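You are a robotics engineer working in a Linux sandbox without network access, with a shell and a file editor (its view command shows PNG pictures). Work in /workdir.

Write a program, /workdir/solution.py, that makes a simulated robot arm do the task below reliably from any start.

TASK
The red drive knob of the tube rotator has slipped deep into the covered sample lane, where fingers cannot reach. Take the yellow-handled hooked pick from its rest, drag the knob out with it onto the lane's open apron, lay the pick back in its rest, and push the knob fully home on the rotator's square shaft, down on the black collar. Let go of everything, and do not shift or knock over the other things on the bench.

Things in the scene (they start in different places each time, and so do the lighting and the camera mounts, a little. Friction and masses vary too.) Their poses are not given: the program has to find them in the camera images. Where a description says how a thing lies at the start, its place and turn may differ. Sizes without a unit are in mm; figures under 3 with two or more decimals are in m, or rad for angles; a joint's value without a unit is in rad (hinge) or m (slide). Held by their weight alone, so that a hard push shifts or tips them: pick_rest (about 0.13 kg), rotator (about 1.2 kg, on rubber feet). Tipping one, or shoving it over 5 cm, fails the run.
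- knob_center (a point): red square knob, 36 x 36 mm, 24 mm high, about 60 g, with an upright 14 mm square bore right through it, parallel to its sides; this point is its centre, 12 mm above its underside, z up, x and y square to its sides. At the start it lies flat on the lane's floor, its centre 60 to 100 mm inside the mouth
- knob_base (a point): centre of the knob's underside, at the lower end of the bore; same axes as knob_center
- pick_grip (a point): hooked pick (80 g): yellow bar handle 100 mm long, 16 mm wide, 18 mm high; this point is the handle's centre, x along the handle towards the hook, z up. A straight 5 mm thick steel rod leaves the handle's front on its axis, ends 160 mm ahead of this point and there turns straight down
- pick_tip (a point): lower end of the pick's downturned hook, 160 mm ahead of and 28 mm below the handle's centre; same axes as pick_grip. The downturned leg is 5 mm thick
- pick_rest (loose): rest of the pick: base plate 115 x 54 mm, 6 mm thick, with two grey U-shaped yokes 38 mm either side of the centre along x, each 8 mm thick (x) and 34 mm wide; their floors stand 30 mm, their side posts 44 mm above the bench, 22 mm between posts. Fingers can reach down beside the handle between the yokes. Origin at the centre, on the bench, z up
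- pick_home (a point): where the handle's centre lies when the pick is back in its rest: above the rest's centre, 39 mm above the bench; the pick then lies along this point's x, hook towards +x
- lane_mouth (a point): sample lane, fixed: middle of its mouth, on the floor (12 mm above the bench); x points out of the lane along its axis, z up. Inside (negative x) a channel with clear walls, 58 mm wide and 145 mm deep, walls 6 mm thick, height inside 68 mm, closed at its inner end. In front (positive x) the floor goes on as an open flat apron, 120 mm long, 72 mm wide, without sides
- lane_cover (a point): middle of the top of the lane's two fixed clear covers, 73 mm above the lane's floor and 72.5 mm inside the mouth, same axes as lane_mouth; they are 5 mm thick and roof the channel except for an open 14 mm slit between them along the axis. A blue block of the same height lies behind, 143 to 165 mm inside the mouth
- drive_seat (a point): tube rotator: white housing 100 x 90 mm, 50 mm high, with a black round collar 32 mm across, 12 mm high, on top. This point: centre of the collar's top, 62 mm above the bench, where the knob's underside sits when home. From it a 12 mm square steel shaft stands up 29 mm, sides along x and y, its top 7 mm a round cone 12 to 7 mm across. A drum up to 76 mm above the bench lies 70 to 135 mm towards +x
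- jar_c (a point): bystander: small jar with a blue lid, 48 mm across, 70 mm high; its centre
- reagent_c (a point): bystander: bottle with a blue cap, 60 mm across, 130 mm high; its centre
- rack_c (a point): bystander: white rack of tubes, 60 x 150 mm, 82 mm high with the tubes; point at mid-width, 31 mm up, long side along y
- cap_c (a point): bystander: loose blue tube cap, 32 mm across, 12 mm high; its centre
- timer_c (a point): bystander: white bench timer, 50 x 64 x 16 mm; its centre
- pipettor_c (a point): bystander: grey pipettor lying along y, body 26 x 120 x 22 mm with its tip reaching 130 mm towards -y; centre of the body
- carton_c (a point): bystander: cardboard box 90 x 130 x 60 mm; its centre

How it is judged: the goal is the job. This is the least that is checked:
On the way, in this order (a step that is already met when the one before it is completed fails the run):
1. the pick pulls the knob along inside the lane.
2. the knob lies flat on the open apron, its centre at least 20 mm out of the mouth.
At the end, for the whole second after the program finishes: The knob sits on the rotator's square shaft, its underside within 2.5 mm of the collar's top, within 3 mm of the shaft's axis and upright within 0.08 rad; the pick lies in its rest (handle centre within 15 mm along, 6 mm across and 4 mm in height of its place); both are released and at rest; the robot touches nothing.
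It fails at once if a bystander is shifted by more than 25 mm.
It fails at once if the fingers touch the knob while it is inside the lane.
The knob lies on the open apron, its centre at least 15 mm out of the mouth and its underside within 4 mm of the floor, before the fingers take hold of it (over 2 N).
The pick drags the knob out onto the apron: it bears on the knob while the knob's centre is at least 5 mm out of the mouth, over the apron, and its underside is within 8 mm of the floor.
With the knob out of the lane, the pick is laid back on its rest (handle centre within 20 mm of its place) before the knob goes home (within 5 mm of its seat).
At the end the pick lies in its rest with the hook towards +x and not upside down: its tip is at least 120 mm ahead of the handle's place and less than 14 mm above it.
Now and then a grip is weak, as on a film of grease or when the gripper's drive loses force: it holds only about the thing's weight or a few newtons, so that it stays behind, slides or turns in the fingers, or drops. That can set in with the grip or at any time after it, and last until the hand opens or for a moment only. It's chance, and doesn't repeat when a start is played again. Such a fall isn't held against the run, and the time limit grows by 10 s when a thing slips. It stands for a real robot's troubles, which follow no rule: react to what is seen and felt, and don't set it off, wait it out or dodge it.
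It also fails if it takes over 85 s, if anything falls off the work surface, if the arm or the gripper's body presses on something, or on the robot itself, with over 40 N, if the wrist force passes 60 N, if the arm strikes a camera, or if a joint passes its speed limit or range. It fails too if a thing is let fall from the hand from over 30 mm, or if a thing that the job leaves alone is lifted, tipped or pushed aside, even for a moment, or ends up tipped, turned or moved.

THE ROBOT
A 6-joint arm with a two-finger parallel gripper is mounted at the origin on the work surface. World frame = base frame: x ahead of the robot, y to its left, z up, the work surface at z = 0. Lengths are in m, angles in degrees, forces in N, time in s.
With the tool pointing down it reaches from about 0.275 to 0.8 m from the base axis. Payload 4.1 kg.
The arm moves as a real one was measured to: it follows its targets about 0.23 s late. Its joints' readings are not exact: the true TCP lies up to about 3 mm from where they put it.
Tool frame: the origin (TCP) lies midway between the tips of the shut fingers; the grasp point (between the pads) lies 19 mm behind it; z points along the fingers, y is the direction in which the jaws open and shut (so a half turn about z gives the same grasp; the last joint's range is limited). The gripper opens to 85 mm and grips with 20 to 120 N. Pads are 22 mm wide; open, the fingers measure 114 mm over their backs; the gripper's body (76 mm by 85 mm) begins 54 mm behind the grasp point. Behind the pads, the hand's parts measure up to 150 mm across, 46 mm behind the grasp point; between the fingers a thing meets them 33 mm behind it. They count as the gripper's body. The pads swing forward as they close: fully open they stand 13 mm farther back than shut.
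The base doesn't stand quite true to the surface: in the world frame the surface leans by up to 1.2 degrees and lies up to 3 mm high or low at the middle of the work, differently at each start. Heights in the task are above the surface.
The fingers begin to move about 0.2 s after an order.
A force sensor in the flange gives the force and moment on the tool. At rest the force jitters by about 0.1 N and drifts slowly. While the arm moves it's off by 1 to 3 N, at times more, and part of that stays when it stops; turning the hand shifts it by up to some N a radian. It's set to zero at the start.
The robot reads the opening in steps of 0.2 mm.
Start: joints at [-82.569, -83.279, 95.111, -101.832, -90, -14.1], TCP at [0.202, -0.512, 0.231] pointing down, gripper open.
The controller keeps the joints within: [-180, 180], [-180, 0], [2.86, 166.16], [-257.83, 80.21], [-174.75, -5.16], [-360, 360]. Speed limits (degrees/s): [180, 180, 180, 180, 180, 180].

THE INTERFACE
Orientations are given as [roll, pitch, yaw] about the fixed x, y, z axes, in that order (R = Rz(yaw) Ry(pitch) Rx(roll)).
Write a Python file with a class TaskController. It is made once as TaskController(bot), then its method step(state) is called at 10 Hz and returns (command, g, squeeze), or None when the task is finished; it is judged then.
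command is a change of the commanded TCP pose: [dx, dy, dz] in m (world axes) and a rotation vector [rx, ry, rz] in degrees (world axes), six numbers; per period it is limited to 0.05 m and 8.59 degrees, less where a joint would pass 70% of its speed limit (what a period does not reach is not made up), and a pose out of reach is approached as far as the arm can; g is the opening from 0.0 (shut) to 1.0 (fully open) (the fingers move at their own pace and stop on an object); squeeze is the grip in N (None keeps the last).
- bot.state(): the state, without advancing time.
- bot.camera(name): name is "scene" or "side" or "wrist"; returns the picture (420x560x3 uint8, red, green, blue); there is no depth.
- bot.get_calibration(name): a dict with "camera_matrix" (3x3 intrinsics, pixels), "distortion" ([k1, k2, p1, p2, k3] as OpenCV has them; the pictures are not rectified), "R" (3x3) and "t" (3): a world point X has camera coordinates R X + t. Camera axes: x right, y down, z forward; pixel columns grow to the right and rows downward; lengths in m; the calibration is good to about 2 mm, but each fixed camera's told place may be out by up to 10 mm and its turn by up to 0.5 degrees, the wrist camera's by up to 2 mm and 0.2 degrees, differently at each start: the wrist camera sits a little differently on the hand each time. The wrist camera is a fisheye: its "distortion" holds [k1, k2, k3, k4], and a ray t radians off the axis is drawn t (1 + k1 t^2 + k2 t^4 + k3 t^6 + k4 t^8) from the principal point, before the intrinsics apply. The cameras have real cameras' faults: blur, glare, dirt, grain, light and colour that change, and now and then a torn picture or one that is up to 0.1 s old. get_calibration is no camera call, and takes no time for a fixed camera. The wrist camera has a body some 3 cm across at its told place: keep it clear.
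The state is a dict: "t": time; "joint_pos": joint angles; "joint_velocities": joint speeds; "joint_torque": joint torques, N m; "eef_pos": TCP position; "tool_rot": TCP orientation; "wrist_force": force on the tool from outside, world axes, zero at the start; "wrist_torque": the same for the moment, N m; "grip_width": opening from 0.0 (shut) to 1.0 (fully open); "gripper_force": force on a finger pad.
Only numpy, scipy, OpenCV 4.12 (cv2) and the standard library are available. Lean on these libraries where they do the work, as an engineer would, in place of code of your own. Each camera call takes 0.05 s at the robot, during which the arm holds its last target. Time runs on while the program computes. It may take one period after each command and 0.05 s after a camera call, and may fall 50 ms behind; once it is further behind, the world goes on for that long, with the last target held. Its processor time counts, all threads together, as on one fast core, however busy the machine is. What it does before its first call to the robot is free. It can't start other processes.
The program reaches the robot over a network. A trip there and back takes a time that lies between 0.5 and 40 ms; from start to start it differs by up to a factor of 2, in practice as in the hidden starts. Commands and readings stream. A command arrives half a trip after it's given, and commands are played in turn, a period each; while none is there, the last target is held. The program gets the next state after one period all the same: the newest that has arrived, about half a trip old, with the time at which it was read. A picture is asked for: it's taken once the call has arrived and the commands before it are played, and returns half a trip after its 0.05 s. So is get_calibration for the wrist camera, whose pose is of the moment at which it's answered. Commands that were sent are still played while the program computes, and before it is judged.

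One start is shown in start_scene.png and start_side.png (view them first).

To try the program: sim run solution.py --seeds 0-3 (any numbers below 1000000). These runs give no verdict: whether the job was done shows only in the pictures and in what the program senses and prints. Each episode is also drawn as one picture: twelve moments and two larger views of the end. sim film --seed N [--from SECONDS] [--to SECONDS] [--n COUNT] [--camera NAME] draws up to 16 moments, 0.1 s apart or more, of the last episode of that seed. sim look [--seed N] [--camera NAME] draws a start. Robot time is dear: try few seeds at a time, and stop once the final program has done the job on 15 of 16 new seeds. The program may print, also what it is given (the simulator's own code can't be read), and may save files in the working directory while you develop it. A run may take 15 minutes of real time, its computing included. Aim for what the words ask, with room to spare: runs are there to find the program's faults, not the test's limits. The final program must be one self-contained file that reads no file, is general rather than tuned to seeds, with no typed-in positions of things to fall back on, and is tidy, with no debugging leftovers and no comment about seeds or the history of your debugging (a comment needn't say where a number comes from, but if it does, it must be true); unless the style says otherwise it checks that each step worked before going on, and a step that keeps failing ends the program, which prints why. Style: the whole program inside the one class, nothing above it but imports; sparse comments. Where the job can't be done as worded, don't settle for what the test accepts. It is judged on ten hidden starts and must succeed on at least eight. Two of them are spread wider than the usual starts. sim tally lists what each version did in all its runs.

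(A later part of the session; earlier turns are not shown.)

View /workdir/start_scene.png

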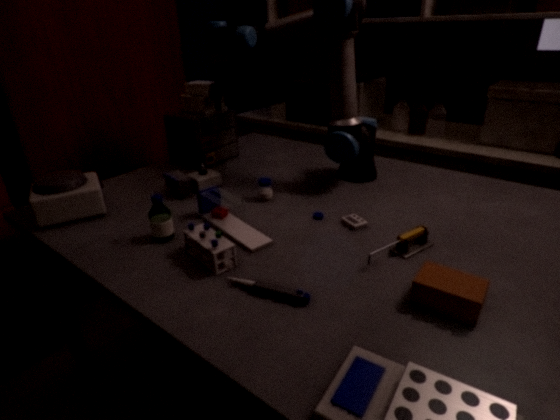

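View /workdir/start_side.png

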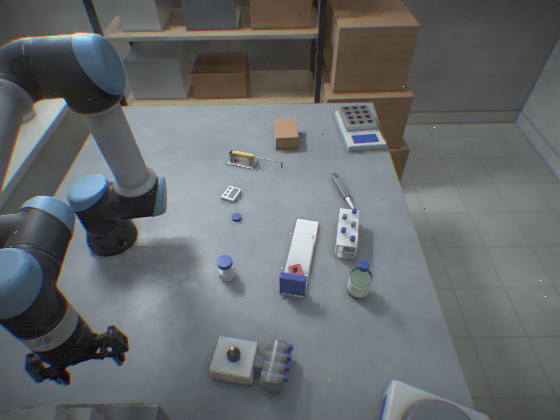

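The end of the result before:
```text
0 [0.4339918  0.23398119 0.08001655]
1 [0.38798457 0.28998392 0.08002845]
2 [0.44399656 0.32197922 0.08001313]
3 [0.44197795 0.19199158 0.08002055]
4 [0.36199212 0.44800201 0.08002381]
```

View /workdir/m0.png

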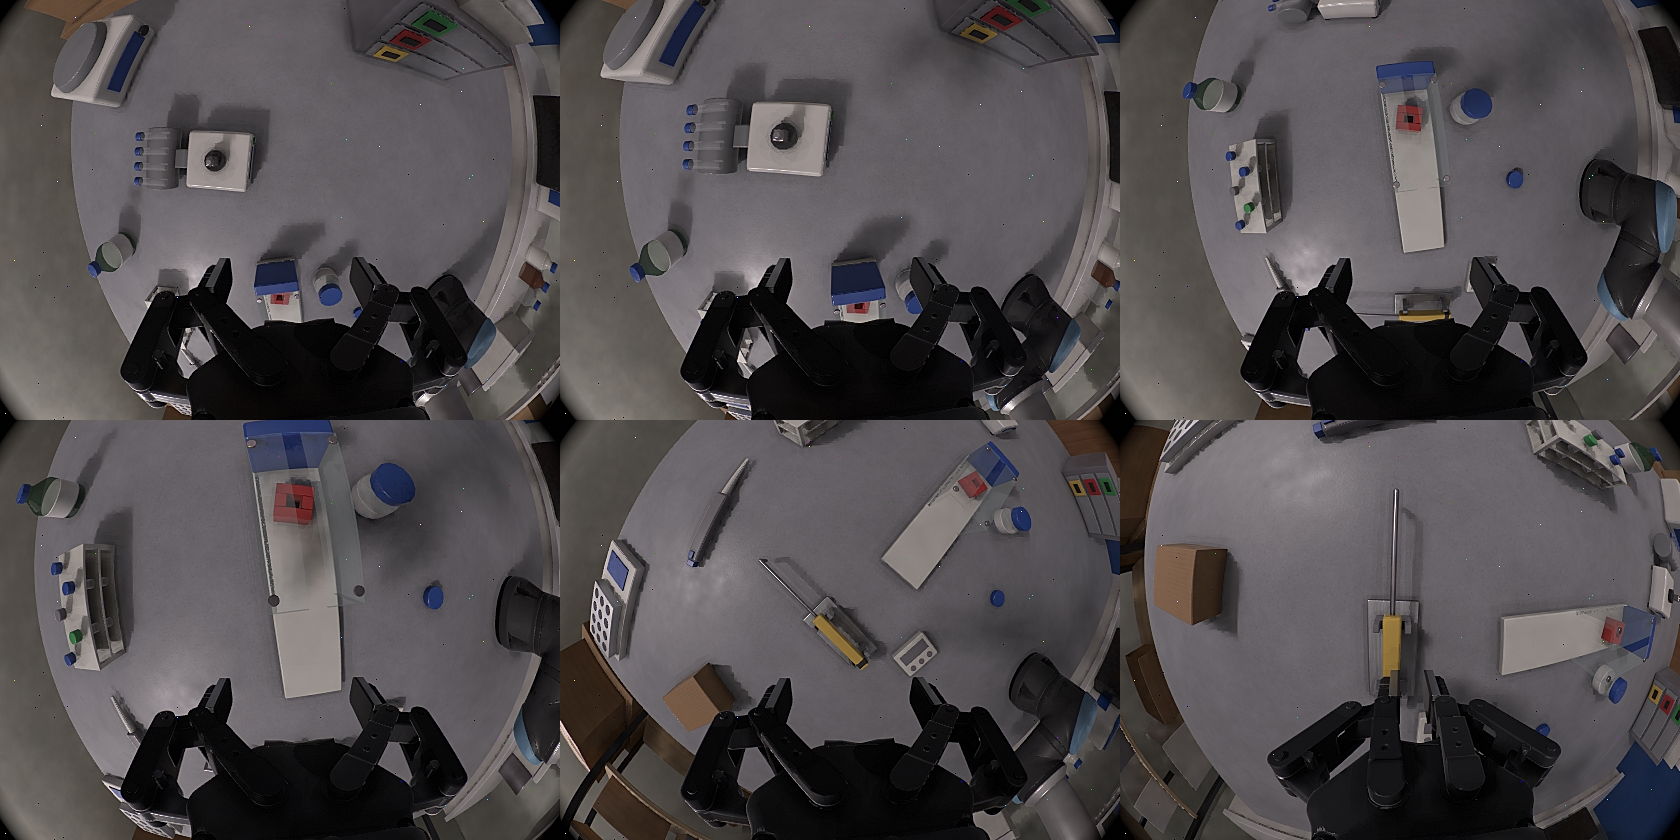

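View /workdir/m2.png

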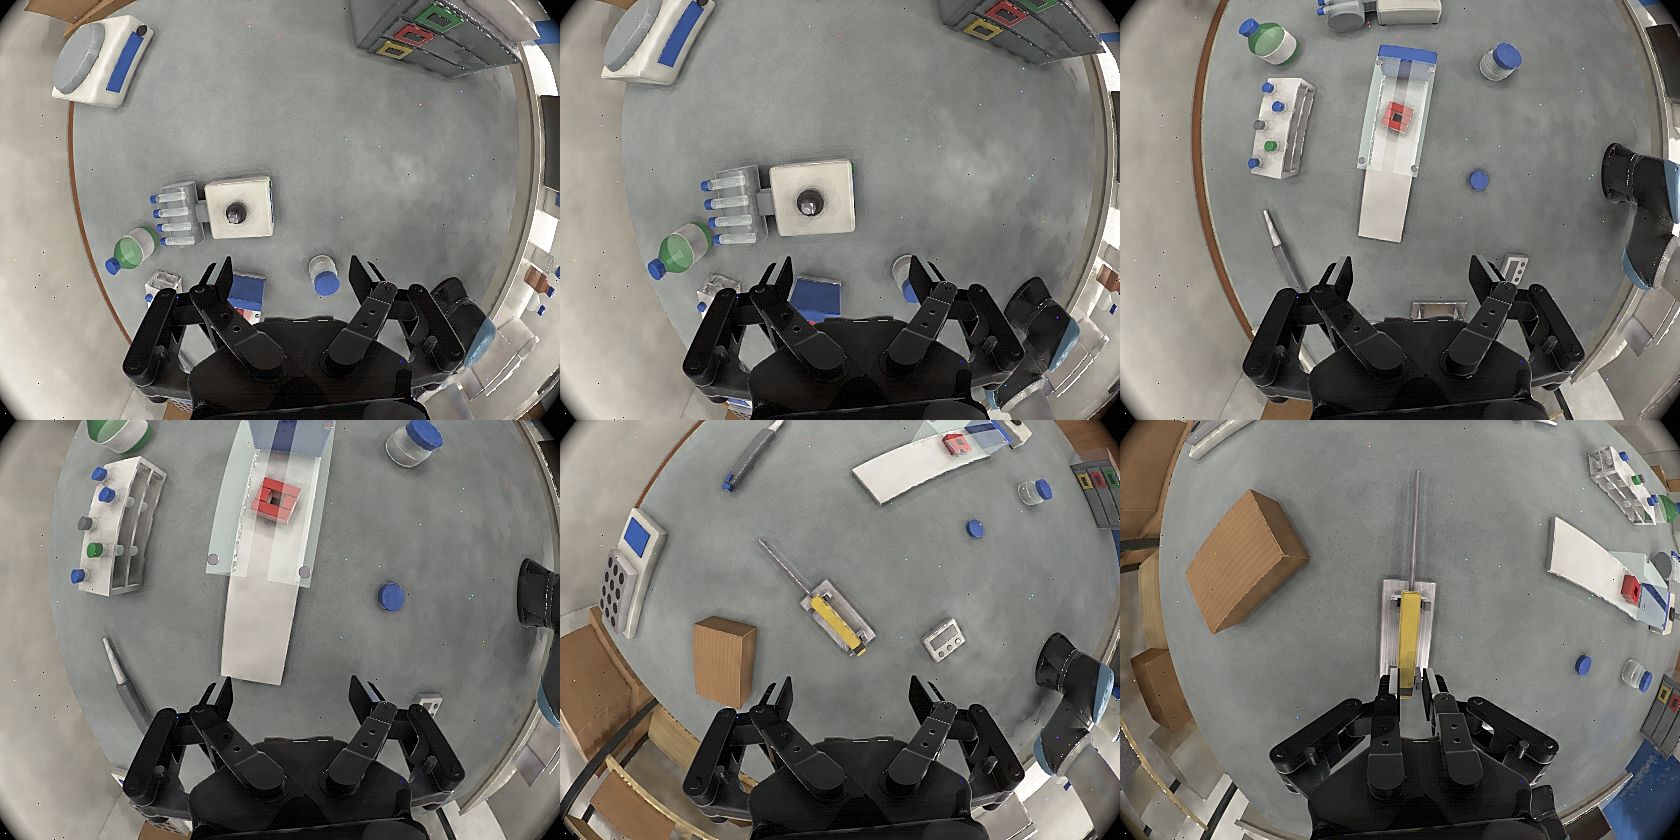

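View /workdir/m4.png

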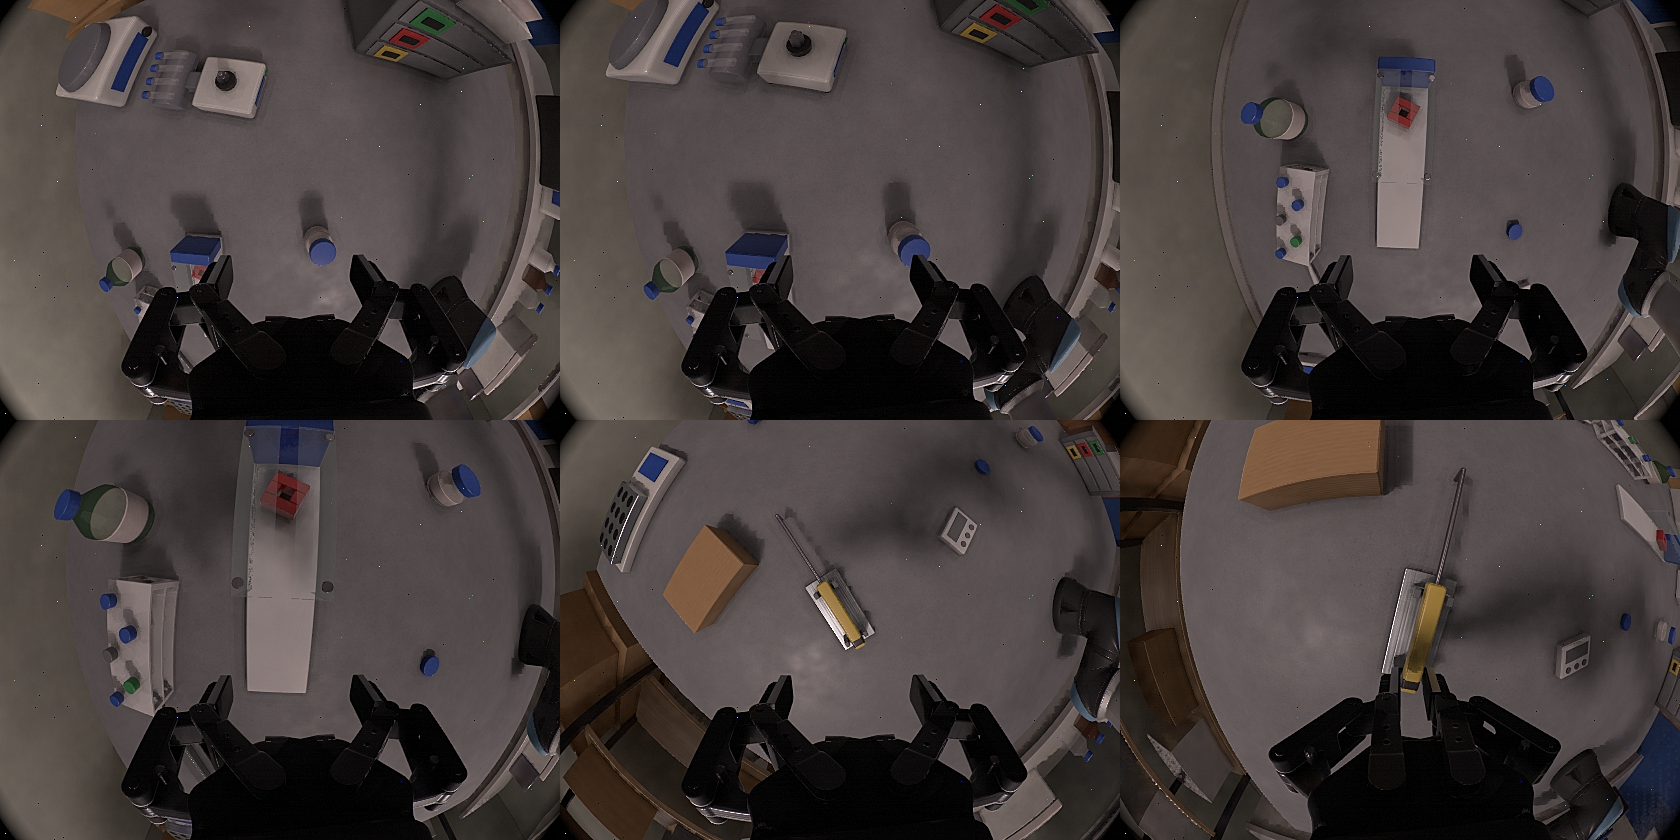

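```bash
cd /workdir; python3 -c "
import cv2,numpy as np
def cr(f,x,y,r):
    a=cv2.copyMakeBorder(cv2.imread(f),100,100,100,100,0)[y+100-r:y+100+r,x+100-r:x+100+r]
    return cv2.resize(a,(480,480),interpolation=cv2.INTER_CUBIC)
cv2.imwrite('a.png',np.vstack([np.hstack([cr('m0.png',785,138,60),cr('m0.png',295,490,70),cr('m0.png',1395,650,70),cr('m0.png',835,635,50)]),np.hstack([cr('m2.png',810,200,60),cr('m2.png',275,500,70),cr('m2.png',1408,640,75),cr('m4.png',1420,640,80)])]))"
```

View /workdir/a.png

View /workdir/m3.png

View /workdir/pics/film_6_1.png

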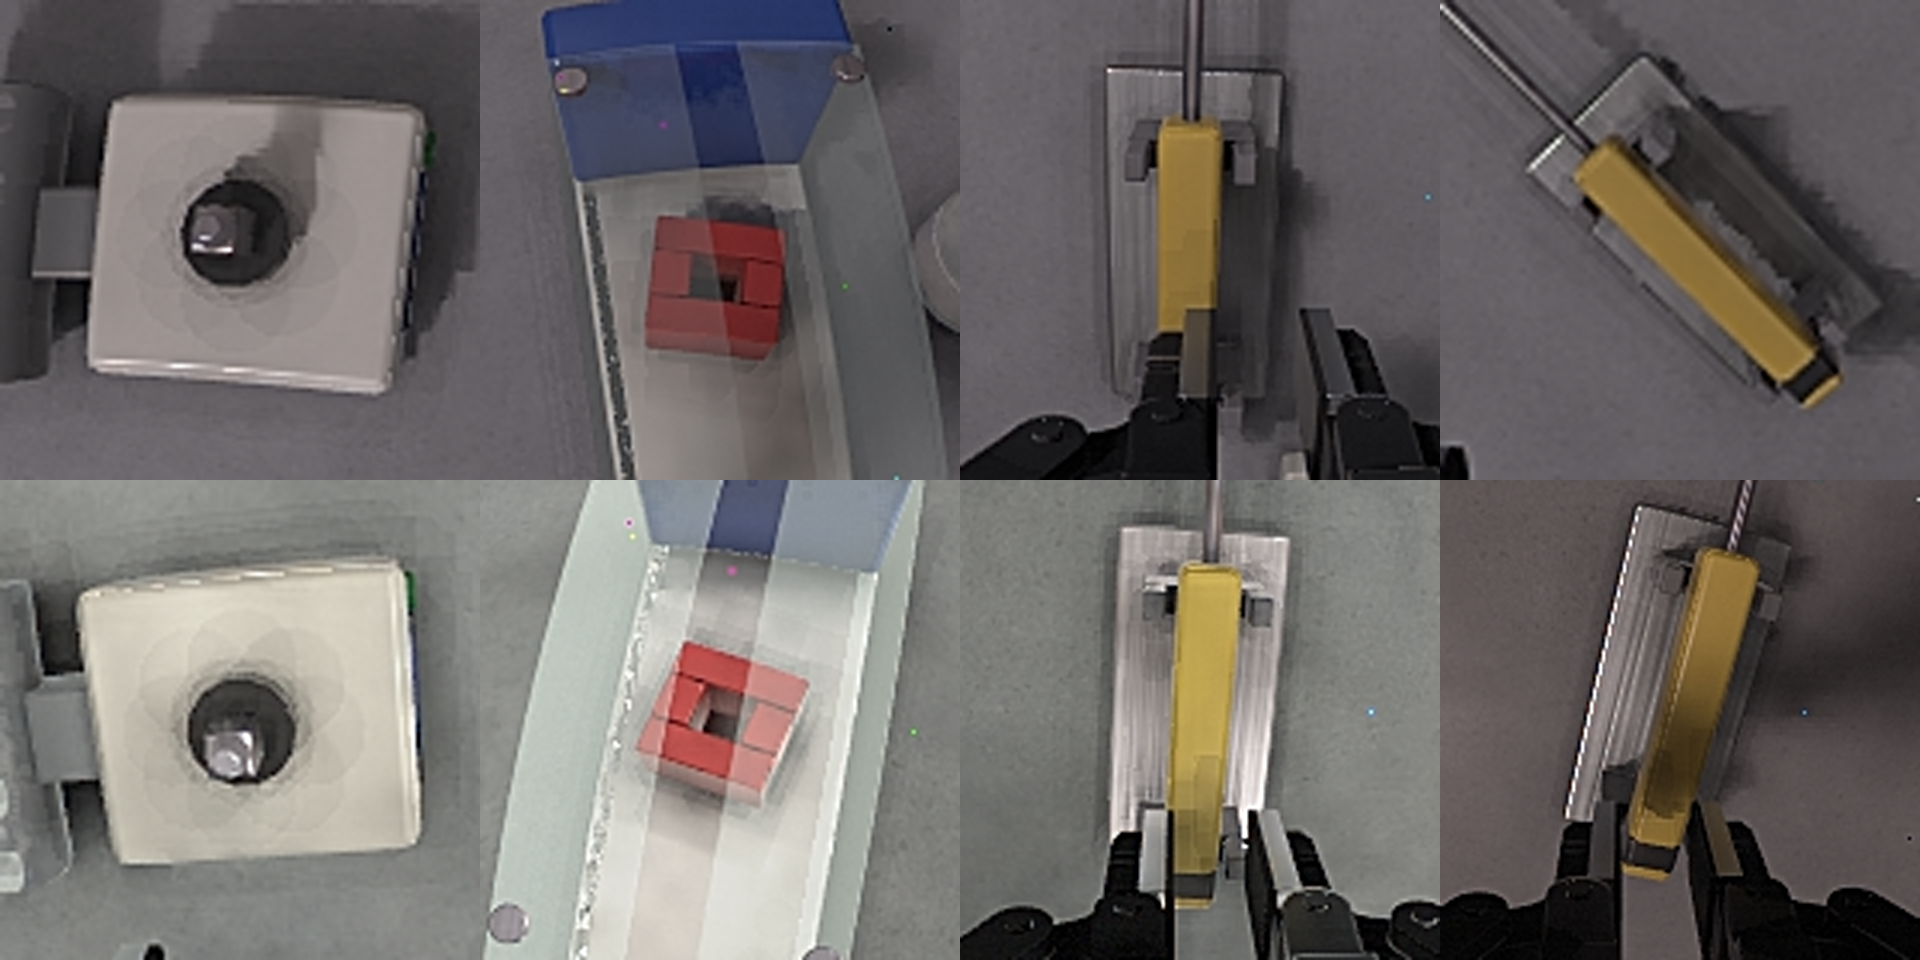

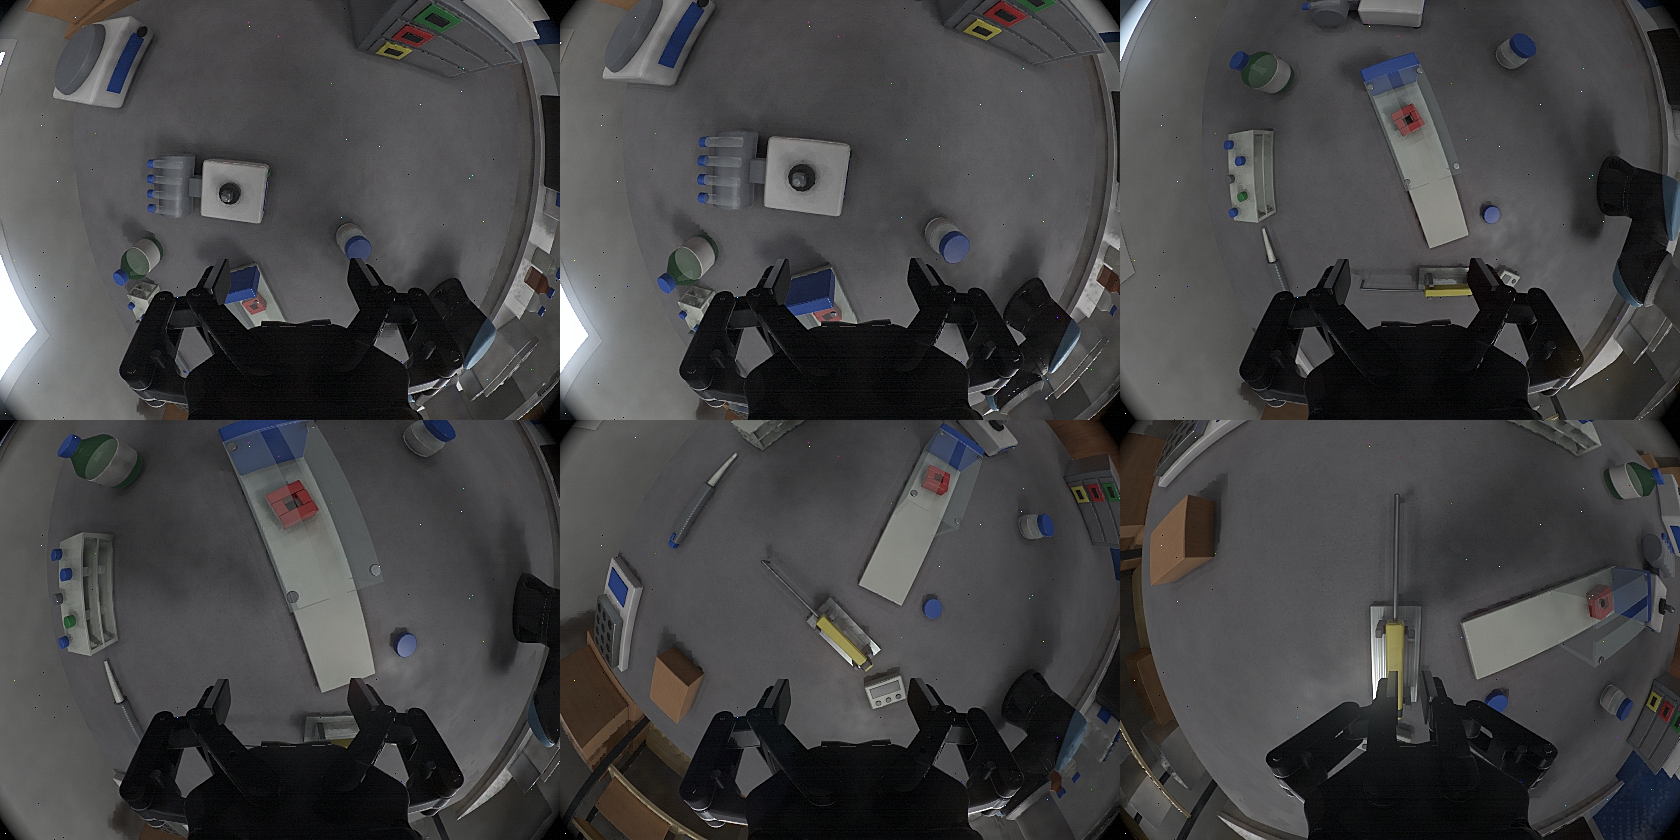

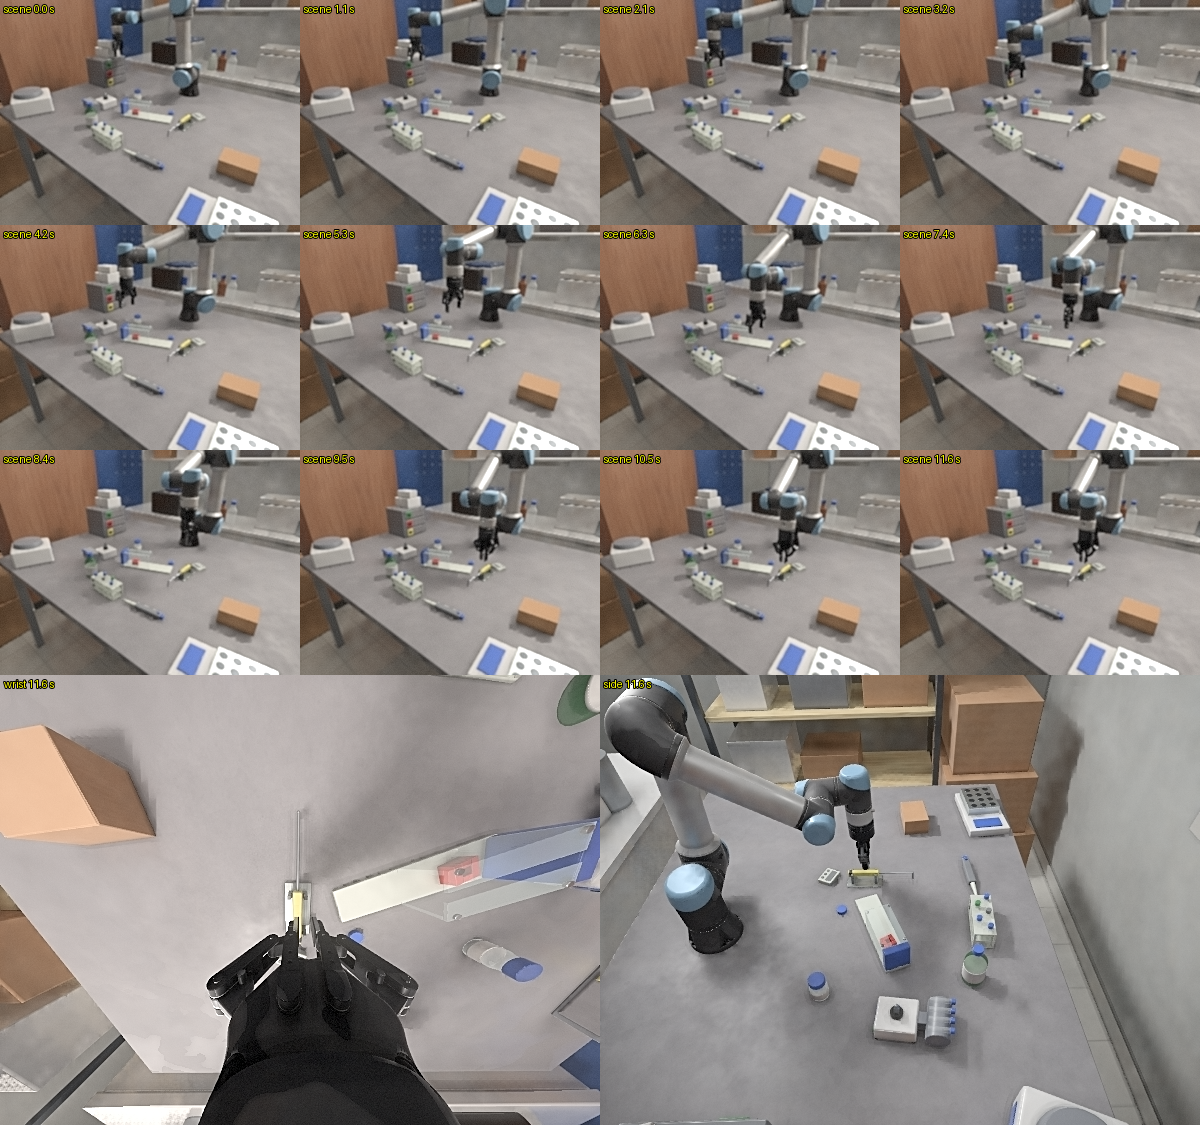

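```bash
cd /workdir; cat > vis.py <<'E'
import itertools
from types import SimpleNamespace

import cv2
import numpy as np
from scipy.optimize import least_squares
from scipy.spatial.transform import Rotation


class TaskController:
    RED, YELLOW, BLUE, LIGHT, DARK, THIN = range(6)

    # ---- geometry ----

    @staticmethod
    def pose(xyz=(0, 0, 0), yaw=0, pitch=0, roll=0):
        T = np.eye(4)
        T[:3, :3] = Rotation.from_euler("xyz", [roll, pitch, yaw], degrees=True).as_matrix()
        T[:3, 3] = xyz
        return T

    @staticmethod
    def grid(x=(0,), y=(0,), z=(0,), yaw=(0,), pitch=(0,), roll=(0,)):
        """All poses made of one of the turns followed by one of the shifts in the turned frame."""
        turns = Rotation.from_euler("xyz", list(itertools.product(roll, pitch, yaw)), degrees=True).as_matrix()
        shifts = np.array(list(itertools.product(x, y, z)), float)
        T = np.tile(np.eye(4), (len(turns), len(shifts), 1, 1))
        T[..., :3, :3] = turns[:, None]
        T[..., :3, 3] = shifts @ turns.transpose(0, 2, 1)
        return T.reshape(-1, 4, 4)

    @staticmethod
    def apply(T, points):
        return np.asarray(points, float) @ T[:3, :3].T + T[:3, 3]

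    @staticmethod
    def heading(T):
        return np.degrees(np.arctan2(T[1, 0], T[0, 0]))

    # ---- edge models: rows of point, normal of one face, normal of the other, channel, crease flag ----

    @staticmethod
    def box(low, high, channel, spacing, top_only=False, keep=None):
        corners = np.array([low, high], float)
        rows = []
        for (a, b, along), i, j in itertools.product(((2, 0, 1), (2, 1, 0), (0, 1, 2)), (0, 1), (0, 1)):
            if top_only and (a, i) != (2, 1):
                continue
            count = max(2, int(np.ptp(corners[:, along]) / spacing))
            for s in np.linspace(*corners[:, along], count + 2)[1:-1]:
                row = np.zeros(11)
                row[[a, b, along]] = corners[i, a], corners[j, b], s
                row[[3 + a, 6 + b, 9, 10]] = 2 * i - 1, 2 * j - 1, channel, top_only
                if keep is None or keep(*row[:3]):
                    rows.append(row)
        rows = np.array(rows)
        rows[:, :3] /= 1000
        return rows

    def build_models(self):
        self.knob_model = self.box((-18, -18, -12), (18, 18, 12), self.RED, 2.5, True)
        self.lane_model = np.vstack([
            self.box((0, -36, -12), (120, 36, 0), self.LIGHT, 4, keep=lambda x, y, z: x > 15),
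            self.box((-165, -35, 0), (-143, 35, 73), self.BLUE, 4)])
        self.pick_model = np.vstack([
            self.box((-40, -8, -9), (50, 8, 9), self.YELLOW, 2.5, keep=lambda x, y, z: x > -40 or z == 9),
            self.box((50, -2.5, -2), (162.5, 2.5, 2), self.THIN, 4, keep=lambda x, y, z: x > 72)])
        angles = np.linspace(0, 2 * np.pi, 60, endpoint=False)
        collar = [[.016 * c, .016 * s, z, 0, 0, up, c, s, 0, self.DARK, 0]
                  for c, s in zip(np.cos(angles), np.sin(angles)) for z, up in ((0, 1), (-.012, -1))]
        self.rotator_model = np.vstack([collar, self.box((-50, -45, -62), (50, 45, -14), self.LIGHT, 7)])

    # ---- vision ----

    def make_view(self, picture, calibration):
        rgb = cv2.GaussianBlur(picture.astype(np.float32), (0, 0), 0.7)
        bench = np.median(rgb[60:250:4, 150:410:4].reshape(-1, 3), axis=0)
        r, g, b = cv2.split(rgb / np.maximum(bench, 5))
        grey = (r + g + b) / 3 + 0.25
        light = np.sqrt(grey)
        levels = cv2.convertScaleAbs(light, alpha=120)
        thin = np.minimum(cv2.absdiff(levels, cv2.medianBlur(levels, 21)), 12).astype(np.float32) / 50
        channels = [(r - g - 1.3 * abs(g - b)).clip(0) / grey, (g - b - abs(r - g)).clip(0) / grey,
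                    (b - np.maximum(r, g)).clip(0) / grey, light, -light, cv2.GaussianBlur(thin, (0, 0), 1)]
        T = np.eye(4)
        T[:3, :3], T[:3, 3] = calibration["R"], calibration["t"]
        return SimpleNamespace(picture=picture, channels=channels, T=T, eye=np.linalg.inv(T)[:3, 3], last_row=250,
                               K=np.array(calibration["camera_matrix"]), D=np.array(calibration["distortion"]))

    def project(self, view, points):
        c = self.apply(view.T, points.reshape(-1, 3))
        rays = c[:, :2] / np.maximum(c[:, 2:], 1e-3)
        return cv2.fisheye.distortPoints(rays[None], view.K, view.D).reshape(*points.shape[:-1], 2)

    @staticmethod
    def sample(view, channel, pixels):
        """Channel values; NaN outside the picture and in the rows that the hand covers."""
        return cv2.remap(view.channels[int(channel)][:view.last_row], pixels.astype(np.float32), None,
                         cv2.INTER_LINEAR, borderValue=np.nan)

    def outline(self, view, model, T):
        """Points, tangents, outward directions and channels of the edges that the view shows."""
        sight = self.apply(np.linalg.inv(T), view.eye) - model[:, :3]
        first, second = model[:, 3:6], model[:, 6:9]
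        sees_first, sees_second = (sight * first).sum(1) > 0, (sight * second).sum(1) > 0
        shown = (sees_first ^ sees_second) | (sees_first & (model[:, 10] > 0))
        outward = np.where(sees_first[:, None], second, first)
        along = np.cross(first, second)
        across = np.cross(along, sight)
        across *= (np.sign((across * outward).sum(1)) / np.linalg.norm(across, axis=1))[:, None]
        return model[shown, :3], along[shown], across[shown], model[shown, 9]

    def search(self, view, model, poses, gap):
        """The pose whose outline has the best contrast across it, and that contrast (at most 1)."""
        points, _, across, channels = self.outline(view, model, poses[len(poses) // 2])
        score = np.zeros(len(poses))
        for channel in np.unique(channels):
            m = channels == channel
            inner, outer = (
                self.sample(view, channel, self.project(
                    view, (points[m] + side * across[m]) @ poses[:, :3, :3].transpose(0, 2, 1) + poses[:, None, :3, 3]))
                for side in (-gap, gap))
            score += np.nansum(np.tanh((inner - outer) / 0.2), axis=1)
        return poses[score.argmax()], score.max() / len(points)

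    def find_edges(self, view, model, T, reach):
        points, along, across, channels = self.outline(view, model, T)
        at, ahead, out = (self.project(view, self.apply(T, points + 1e-3 * d)) for d in (0, along, across))
        normal = (ahead - at)[:, ::-1] * (1, -1)
        normal *= (np.sign((normal * (out - at)).sum(1)) / (np.linalg.norm(normal, axis=1) + 1e-9))[:, None]
        offsets = np.arange(-reach - 1, reach + 1.01, 0.25)
        profile = np.zeros((len(points), len(offsets)))
        for channel in np.unique(channels):
            m = channels == channel
            profile[m] = self.sample(view, channel, at[m, None] + offsets[:, None] * normal[m, None])
        inside = np.isfinite(profile).all(1)
        offsets = offsets[4:-4]
        drop = np.nan_to_num(profile[:, :-8] - profile[:, 8:])
        best = (drop * (1 - 0.4 * (offsets / reach) ** 2)).argmax(1)
        strength = drop[np.arange(len(drop)), best]
        peak = (drop - 0.6 * strength[:, None]).clip(1e-9) * (abs(offsets - offsets[best, None]) <= 1.5)
        found = at + normal * (peak @ offsets / peak.sum(1))[:, None]
        ok = inside & (strength > 0.035)
        return points[ok], found[ok], normal[ok], inside.sum()

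    def fit(self, views, model, guess, slack, reaches=(6, 3, 2.5)):
        """Refine a pose on picture edges; slack is its uncertainty (mm, degrees) in its own axes.

        Returns the pose and the share of its outline that lies on edges."""
        scale = np.r_[np.array(slack[:3]) / 1000, np.radians(slack[3:])]

        def moved(v):
            T = np.eye(4)
            T[:3, :3], T[:3, 3] = cv2.Rodrigues((v * scale)[3:])[0], (v * scale)[:3]
            return guess @ T

        def misses(v):
            T = moved(v)
            return np.concatenate([((self.project(view, self.apply(T, points)) - found) * normal).sum(1)
                                   for view, (points, found, normal, _) in zip(views, edges) if len(points)])

        def residuals(v):
            e = misses(v)
            return np.r_[np.sign(e) * np.sqrt(np.log1p((e / 0.7) ** 2)) * 0.6, v]

        v = np.zeros(6)
        for reach in reaches:
            edges = [self.find_edges(view, model, moved(v), reach) for view in views]
            if sum(len(e[0]) for e in edges) < 12:
                return guess, 0.0
            v = least_squares(residuals, v, method="lm", ftol=1e-3, x_scale=1.0).x
        return moved(v), (abs(misses(v)) < 1.3).sum() / sum(e[3] for e in edges)

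    def spots(self, view, channel, height, core, ring, count=3):
        """Places on the bench where a disc of the channel stands out most from a ring around it."""
        cell = 0.003
        x, y = np.meshgrid(np.arange(0.15, 0.9, cell), np.arange(-0.66, 0.66, cell))
        places = np.stack([x, y, np.full_like(x, height)], -1)
        plan = self.sample(view, channel, self.project(view, places))
        radius = np.hypot(*np.mgrid[-14:15, -14:15]) * cell
        disc = (radius <= core).astype(np.float32)
        band = (abs(radius - ring) <= cell).astype(np.float32)
        around = np.nan_to_num(plan, nan=0.0)
        around = (cv2.dilate(around, band.astype(np.uint8)) if channel == self.DARK
                  else cv2.filter2D(around, -1, band / band.sum()))
        score = cv2.filter2D(np.nan_to_num(plan, nan=np.nanmin(plan)), -1, disc / disc.sum()) - around
        found = []
        for _ in range(count):
            column, row = cv2.minMaxLoc(score)[3]
            found.append(places[row, column])
            cv2.circle(score, (column, row), 20, -9, -1)
        return found
E
cat > dbg.py <<'E'
import cv2,numpy as np
def draw(c,v,model,T,size=400,pad=12):
    P,a,o,ch=c.outline(v,model,T);px=c.project(v,c.apply(T,P))
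    lo=px.min(0)-pad;hi=px.max(0)+pad;s=size/max(hi-lo);mid=(lo+hi)/2
    M=np.array([[s,0,size/2-s*mid[0]],[0,s,size/2-s*mid[1]]])
    im=cv2.warpAffine(v.picture[...,::-1].copy(),M,(size,size),flags=cv2.INTER_CUBIC)
    im=cv2.convertScaleAbs(im,alpha=min(2,130/max(1,np.median(im))))
    for p in px@M[:,:2].T+M[:,2]: cv2.circle(im,tuple(int(round(q)) for q in p),1,(0,255,0),-1)
    return im
def tile(ims,n):
    ims=ims+[ims[0]*0]*(-len(ims)%n)
    return np.vstack([np.hstack(ims[i:i+n]) for i in range(0,len(ims),n)])
def fmt(T):
    from scipy.spatial.transform import Rotation as R
    return ' '.join('%7.1f'%x for x in np.r_[T[:3,3]*1000,R.from_matrix(T[:3,:3]).as_euler('xyz',degrees=True)])
E
cat > t1.py <<'E'
import pickle,glob,time,numpy as np,cv2
from vis import TaskController as C
from dbg import *
c=C();c.build_models();ims=[]
A=np.arange
for f in sorted(glob.glob('d/p1_*')):
    V,l=pickle.load(open(f,'rb'));t=time.process_time();W=[c.make_view(v[1],v[2]) for v in V if v[0]=='wrist'];print('view',(time.process_time()-t)/6)
    def go(name,vs,model,T,slack):
        t=time.process_time();T,q=c.fit(vs[:1],model,T,slack);print(name,'  a',fmt(T),round(q,2),round(time.process_time()-t,3))
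        T1,q=c.fit(vs[1:],model,T,slack);print(name,'  b',fmt(T1),round(q,2))
        T,q=c.fit(vs,model,T,slack);print(name,' ab',fmt(T),round(q,2));ims.append(draw(c,vs[1],model,T));return T
    def best(v,model,spots,yaws,gap,**k):
        t=time.process_time()
        r=max((c.search(v,model,c.pose(p)@c.grid(yaw=y+A(-14,15,4),**k),gap) for p in spots for y in yaws),key=lambda r:r[1]);print('search',fmt(r[0]),r[1],time.process_time()-t);return r[0]
    T=best(W[0],c.rotator_model,c.spots(W[0],c.DARK,.062,.015,.033,1),A(0,180,30),.004,x=A(-.006,.007,.003),y=A(-.006,.007,.003))
    go('rot',W[:2],c.rotator_model,T,(10,10,8,.7,.7,10))
    T=best(W[2],c.knob_model,c.spots(W[2],c.RED,.036,.018,.036,1),A(0,90,30),.003,x=A(-.006,.007,.003),y=A(-.006,.007,.003))
    K=go('knob',W[2:4],c.knob_model,c.pose((0,0,-.012))@T,(10,10,8,.7,.7,10))
    T=best(W[2],c.lane_model,[K[:3,3]-(0,0,.012)],A(0,360,30),.005,x=A(.05,.115,.006),y=A(-.01,.011,.005))
    go('lane',W[2:4],c.lane_model,T,(10,10,8,.7,.7,10))
    T=best(W[4],c.pick_model,c.spots(W[4],c.YELLOW,.039,.03,.039,1),A(0,360,30),.003,x=A(-.03,.03,.005),y=A(-.015,.016,.003))
    T=go('pick',W[4:],c.pick_model,T,(10,10,8,.7,.7,10));ims.append(draw(c,W[4],c.pick_model,T))
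cv2.imwrite('a.png',tile(ims,5))
E
OMP_NUM_THREADS=1 python3 t1.py
```

View /workdir/a.png

```text
view 0.014724029666666666
search   555.3  -348.6    62.0     0.0     0.0    -6.0 0.8551639126193139 0.016760823000000036
rot   a   556.5  -348.0    50.0     0.1    -0.6    -7.1 0.86 0.008
rot   b   555.3  -349.5    51.6     0.3    -0.9    -7.2 1.0
rot  ab   555.4  -348.7    52.2     0.4    -1.1    -7.3 0.93
search   459.3   -90.0    36.0     0.0     0.0    -6.0 0.9617822510855538 0.004858063999999995
knob   a   459.3   -92.8    18.8    -0.0    -0.0    -5.5 1.0 0.006
knob   b   459.4   -93.5    18.9    -0.1    -0.0    -4.9 1.0
knob  ab   459.4   -93.0    20.0    -0.1    -0.0    -5.1 1.0
search   444.8    -2.0     8.0     0.0     0.0    96.0 0.6254685552496659 0.07924979099999996
lane   a   446.9     0.9     4.7    -0.4     0.4    97.8 0.91 0.008
lane   b   447.1     0.5     7.8    -0.8     0.7    97.8 0.96
lane  ab   447.0     0.9     7.6    -1.0     0.8    97.8 0.88
search   257.2  -533.7    39.0     0.0     0.0  -110.0 0.2817554438555682 0.21208695300000002
pick   a   257.3  -531.5    35.5    -0.0    -0.0  -110.0 0.59 0.009
pick   b   257.3  -531.5    35.5    -0.0    -0.0  -110.0 0.0
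pick  ab   257.3  -531.3    35.2     0.0    -0.1  -109.5 0.57
view 0.013382806833333335
search   594.5  -360.6    62.0     0.0     0.0   -10.0 0.7106894831503591 0.015619241999999867
rot   a   599.9  -359.9    50.2     0.3     0.2   -10.5 0.89 0.006
rot   b   600.1  -361.0    50.2     0.7     0.2   -10.5 0.87
rot  ab   599.8  -360.5    50.9     0.7     0.3   -10.5 0.88
search   424.6  -261.5    36.0     0.0     0.0    58.0 0.9324720927647182 0.004602354000000197
knob   a   422.7  -265.1    18.6     0.0     0.0    58.1 1.0 0.006
knob   b   422.6  -266.5    16.4     0.1    -0.0    58.0 1.0
knob  ab   422.8  -265.6    18.3     0.1    -0.1    58.0 1.0
search   435.6  -192.7     6.3     0.0     0.0    80.0 0.8569079449302272 0.07810260999999996
lane   a   436.0  -189.8     7.7    -0.0    -0.1    80.8 0.89 0.009
lane   b   436.1  -192.6     6.7    -0.1     0.3    80.8 0.97
lane  ab   436.1  -191.5     8.0    -0.2     0.3    80.9 0.87
search   279.3  -556.1    39.0     0.0     0.0    74.0 0.2947641737917636 0.17173889300000011
pick   a   281.7  -554.5    33.3    -0.1     0.2    76.8 0.68 0.01
pick   b   281.7  -554.5    33.3    -0.1     0.2    76.8 0.0
pick  ab   281.9  -555.2    31.9    -0.3     0.3    77.9 0.67
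view 0.008709340166666654
search   524.4  -266.7    62.0     0.0     0.0     6.0 0.8283849839241274 0.016519602999999883
rot   a   524.8  -267.2    55.7    -0.5     0.2     4.5 0.97 0.007
rot   b   523.9  -268.4    57.4    -0.8     0.4     3.9 0.89
rot  ab   524.2  -267.9    57.1    -0.9     0.5     4.0 0.92
search   541.0   -42.2    36.0     0.0     0.0    70.0 0.8980888639177594 0.004623974000000031
knob   a   540.3   -44.0    23.3     0.0    -0.0    68.7 1.0 0.006
knob   b   540.5   -44.5    24.1     0.1     0.1    68.8 0.96
knob  ab   540.4   -44.0    25.2     0.1    -0.0    68.8 0.98
search   553.2    28.9    13.2     0.0     0.0    80.0 0.6983755513241416 0.07683068900000012
lane   a   551.4    31.2    12.6     0.3     0.1    80.5 0.86 0.008
lane   b   551.5    29.5    13.8     0.3     1.1    80.6 0.98
lane  ab   551.5    30.7    14.9     0.5     1.0    80.6 0.86
search   256.4  -540.4    39.0     0.0     0.0  -110.0 0.2689560254414876 0.16878525
pick   a   253.5  -545.1    44.5     0.2    -0.1  -108.6 0.78 0.008
pick   b   253.5  -545.1    44.5     0.2    -0.1  -108.6 0.0
pick  ab   252.1  -548.9    48.5     0.1    -0.1  -106.7 0.74
view 0.008284756333333329
search   531.3  -297.0    62.0     0.0     0.0    -6.0 0.9345257051529423 0.015963493000000106
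rot   a   534.0  -297.7    54.4    -0.3     0.4    -7.3 0.99 0.007
rot   b   532.0  -299.9    60.1    -0.4     0.9    -7.6 0.91
rot  ab   533.4  -298.6    55.7    -0.1     0.6    -7.4 0.9
search   512.5   -70.4    36.0     0.0     0.0    32.0 0.9651786259242466 0.004830364000000031
knob   a   511.7   -72.4    19.5     0.0    -0.0    30.5 1.0 0.005
knob   b   511.7   -73.0    22.0     0.0    -0.0    29.8 1.0
knob  ab   511.7   -72.3    23.5     0.1    -0.1    29.8 1.0
search   482.3     8.5    11.5     0.0     0.0   110.0 0.8475840217188785 0.07401200699999988
lane   a   480.6    10.0    13.8     0.2     0.2   110.7 0.92 0.008
lane   b   481.1     7.7    12.2     0.9     0.6   110.5 0.93
lane  ab   480.9     8.6    13.1     0.8     0.6   110.6 0.85
search   272.9  -592.3    39.0     0.0     0.0    66.0 0.3736100526566201 0.16745330899999988
pick   a   275.5  -591.8    32.9    -0.2     0.1    68.7 0.57 0.008
pick   b   275.5  -591.8    32.9    -0.2     0.1    68.7 0.0
pick  ab   275.4  -591.4    30.5     0.1     0.3    70.8 0.56
view 0.008081289499999977
search   536.9  -468.8    62.0     0.0     0.0   164.0 0.7306086940150107 0.01614953299999966
rot   a   541.7  -476.2    42.5    -0.9    -0.0   165.5 0.89 0.007
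rot   b   540.9  -478.4    43.1    -1.3     0.0   165.2 0.85
rot  ab   540.6  -476.4    45.6    -1.2    -0.1   165.7 0.85
search   609.0  -141.0    36.0     0.0     0.0    62.0 0.9549609592982701 0.004374963999999704
knob   a   607.6  -143.8    20.2     0.0     0.0    63.3 1.0 0.006
knob   b   607.6  -144.7    18.3     0.0     0.0    63.6 0.98
knob  ab   607.6  -144.1    19.7     0.1    -0.0    63.5 0.99
search   611.0   -46.1     7.7     0.0     0.0    88.0 0.77150129017077 0.07697103900000002
lane   a   610.8   -47.8     4.2     0.1     0.3    87.5 0.93 0.009
lane   b   611.1   -47.9     7.7     0.1     0.2    87.5 0.95
lane  ab   611.1   -47.4     7.9     0.1     0.3    87.5 0.87
search   260.2  -490.5    39.0     0.0     0.0    76.0 0.2734795288836702 0.1747432240000002
pick   a   260.3  -494.3    46.1    -0.0     0.1    75.7 0.45 0.013
pick   b   260.3  -494.3    46.1    -0.0     0.1    75.7 0.0
pick  ab   260.0  -496.2    46.8    -0.2     0.3    79.3 0.43
```

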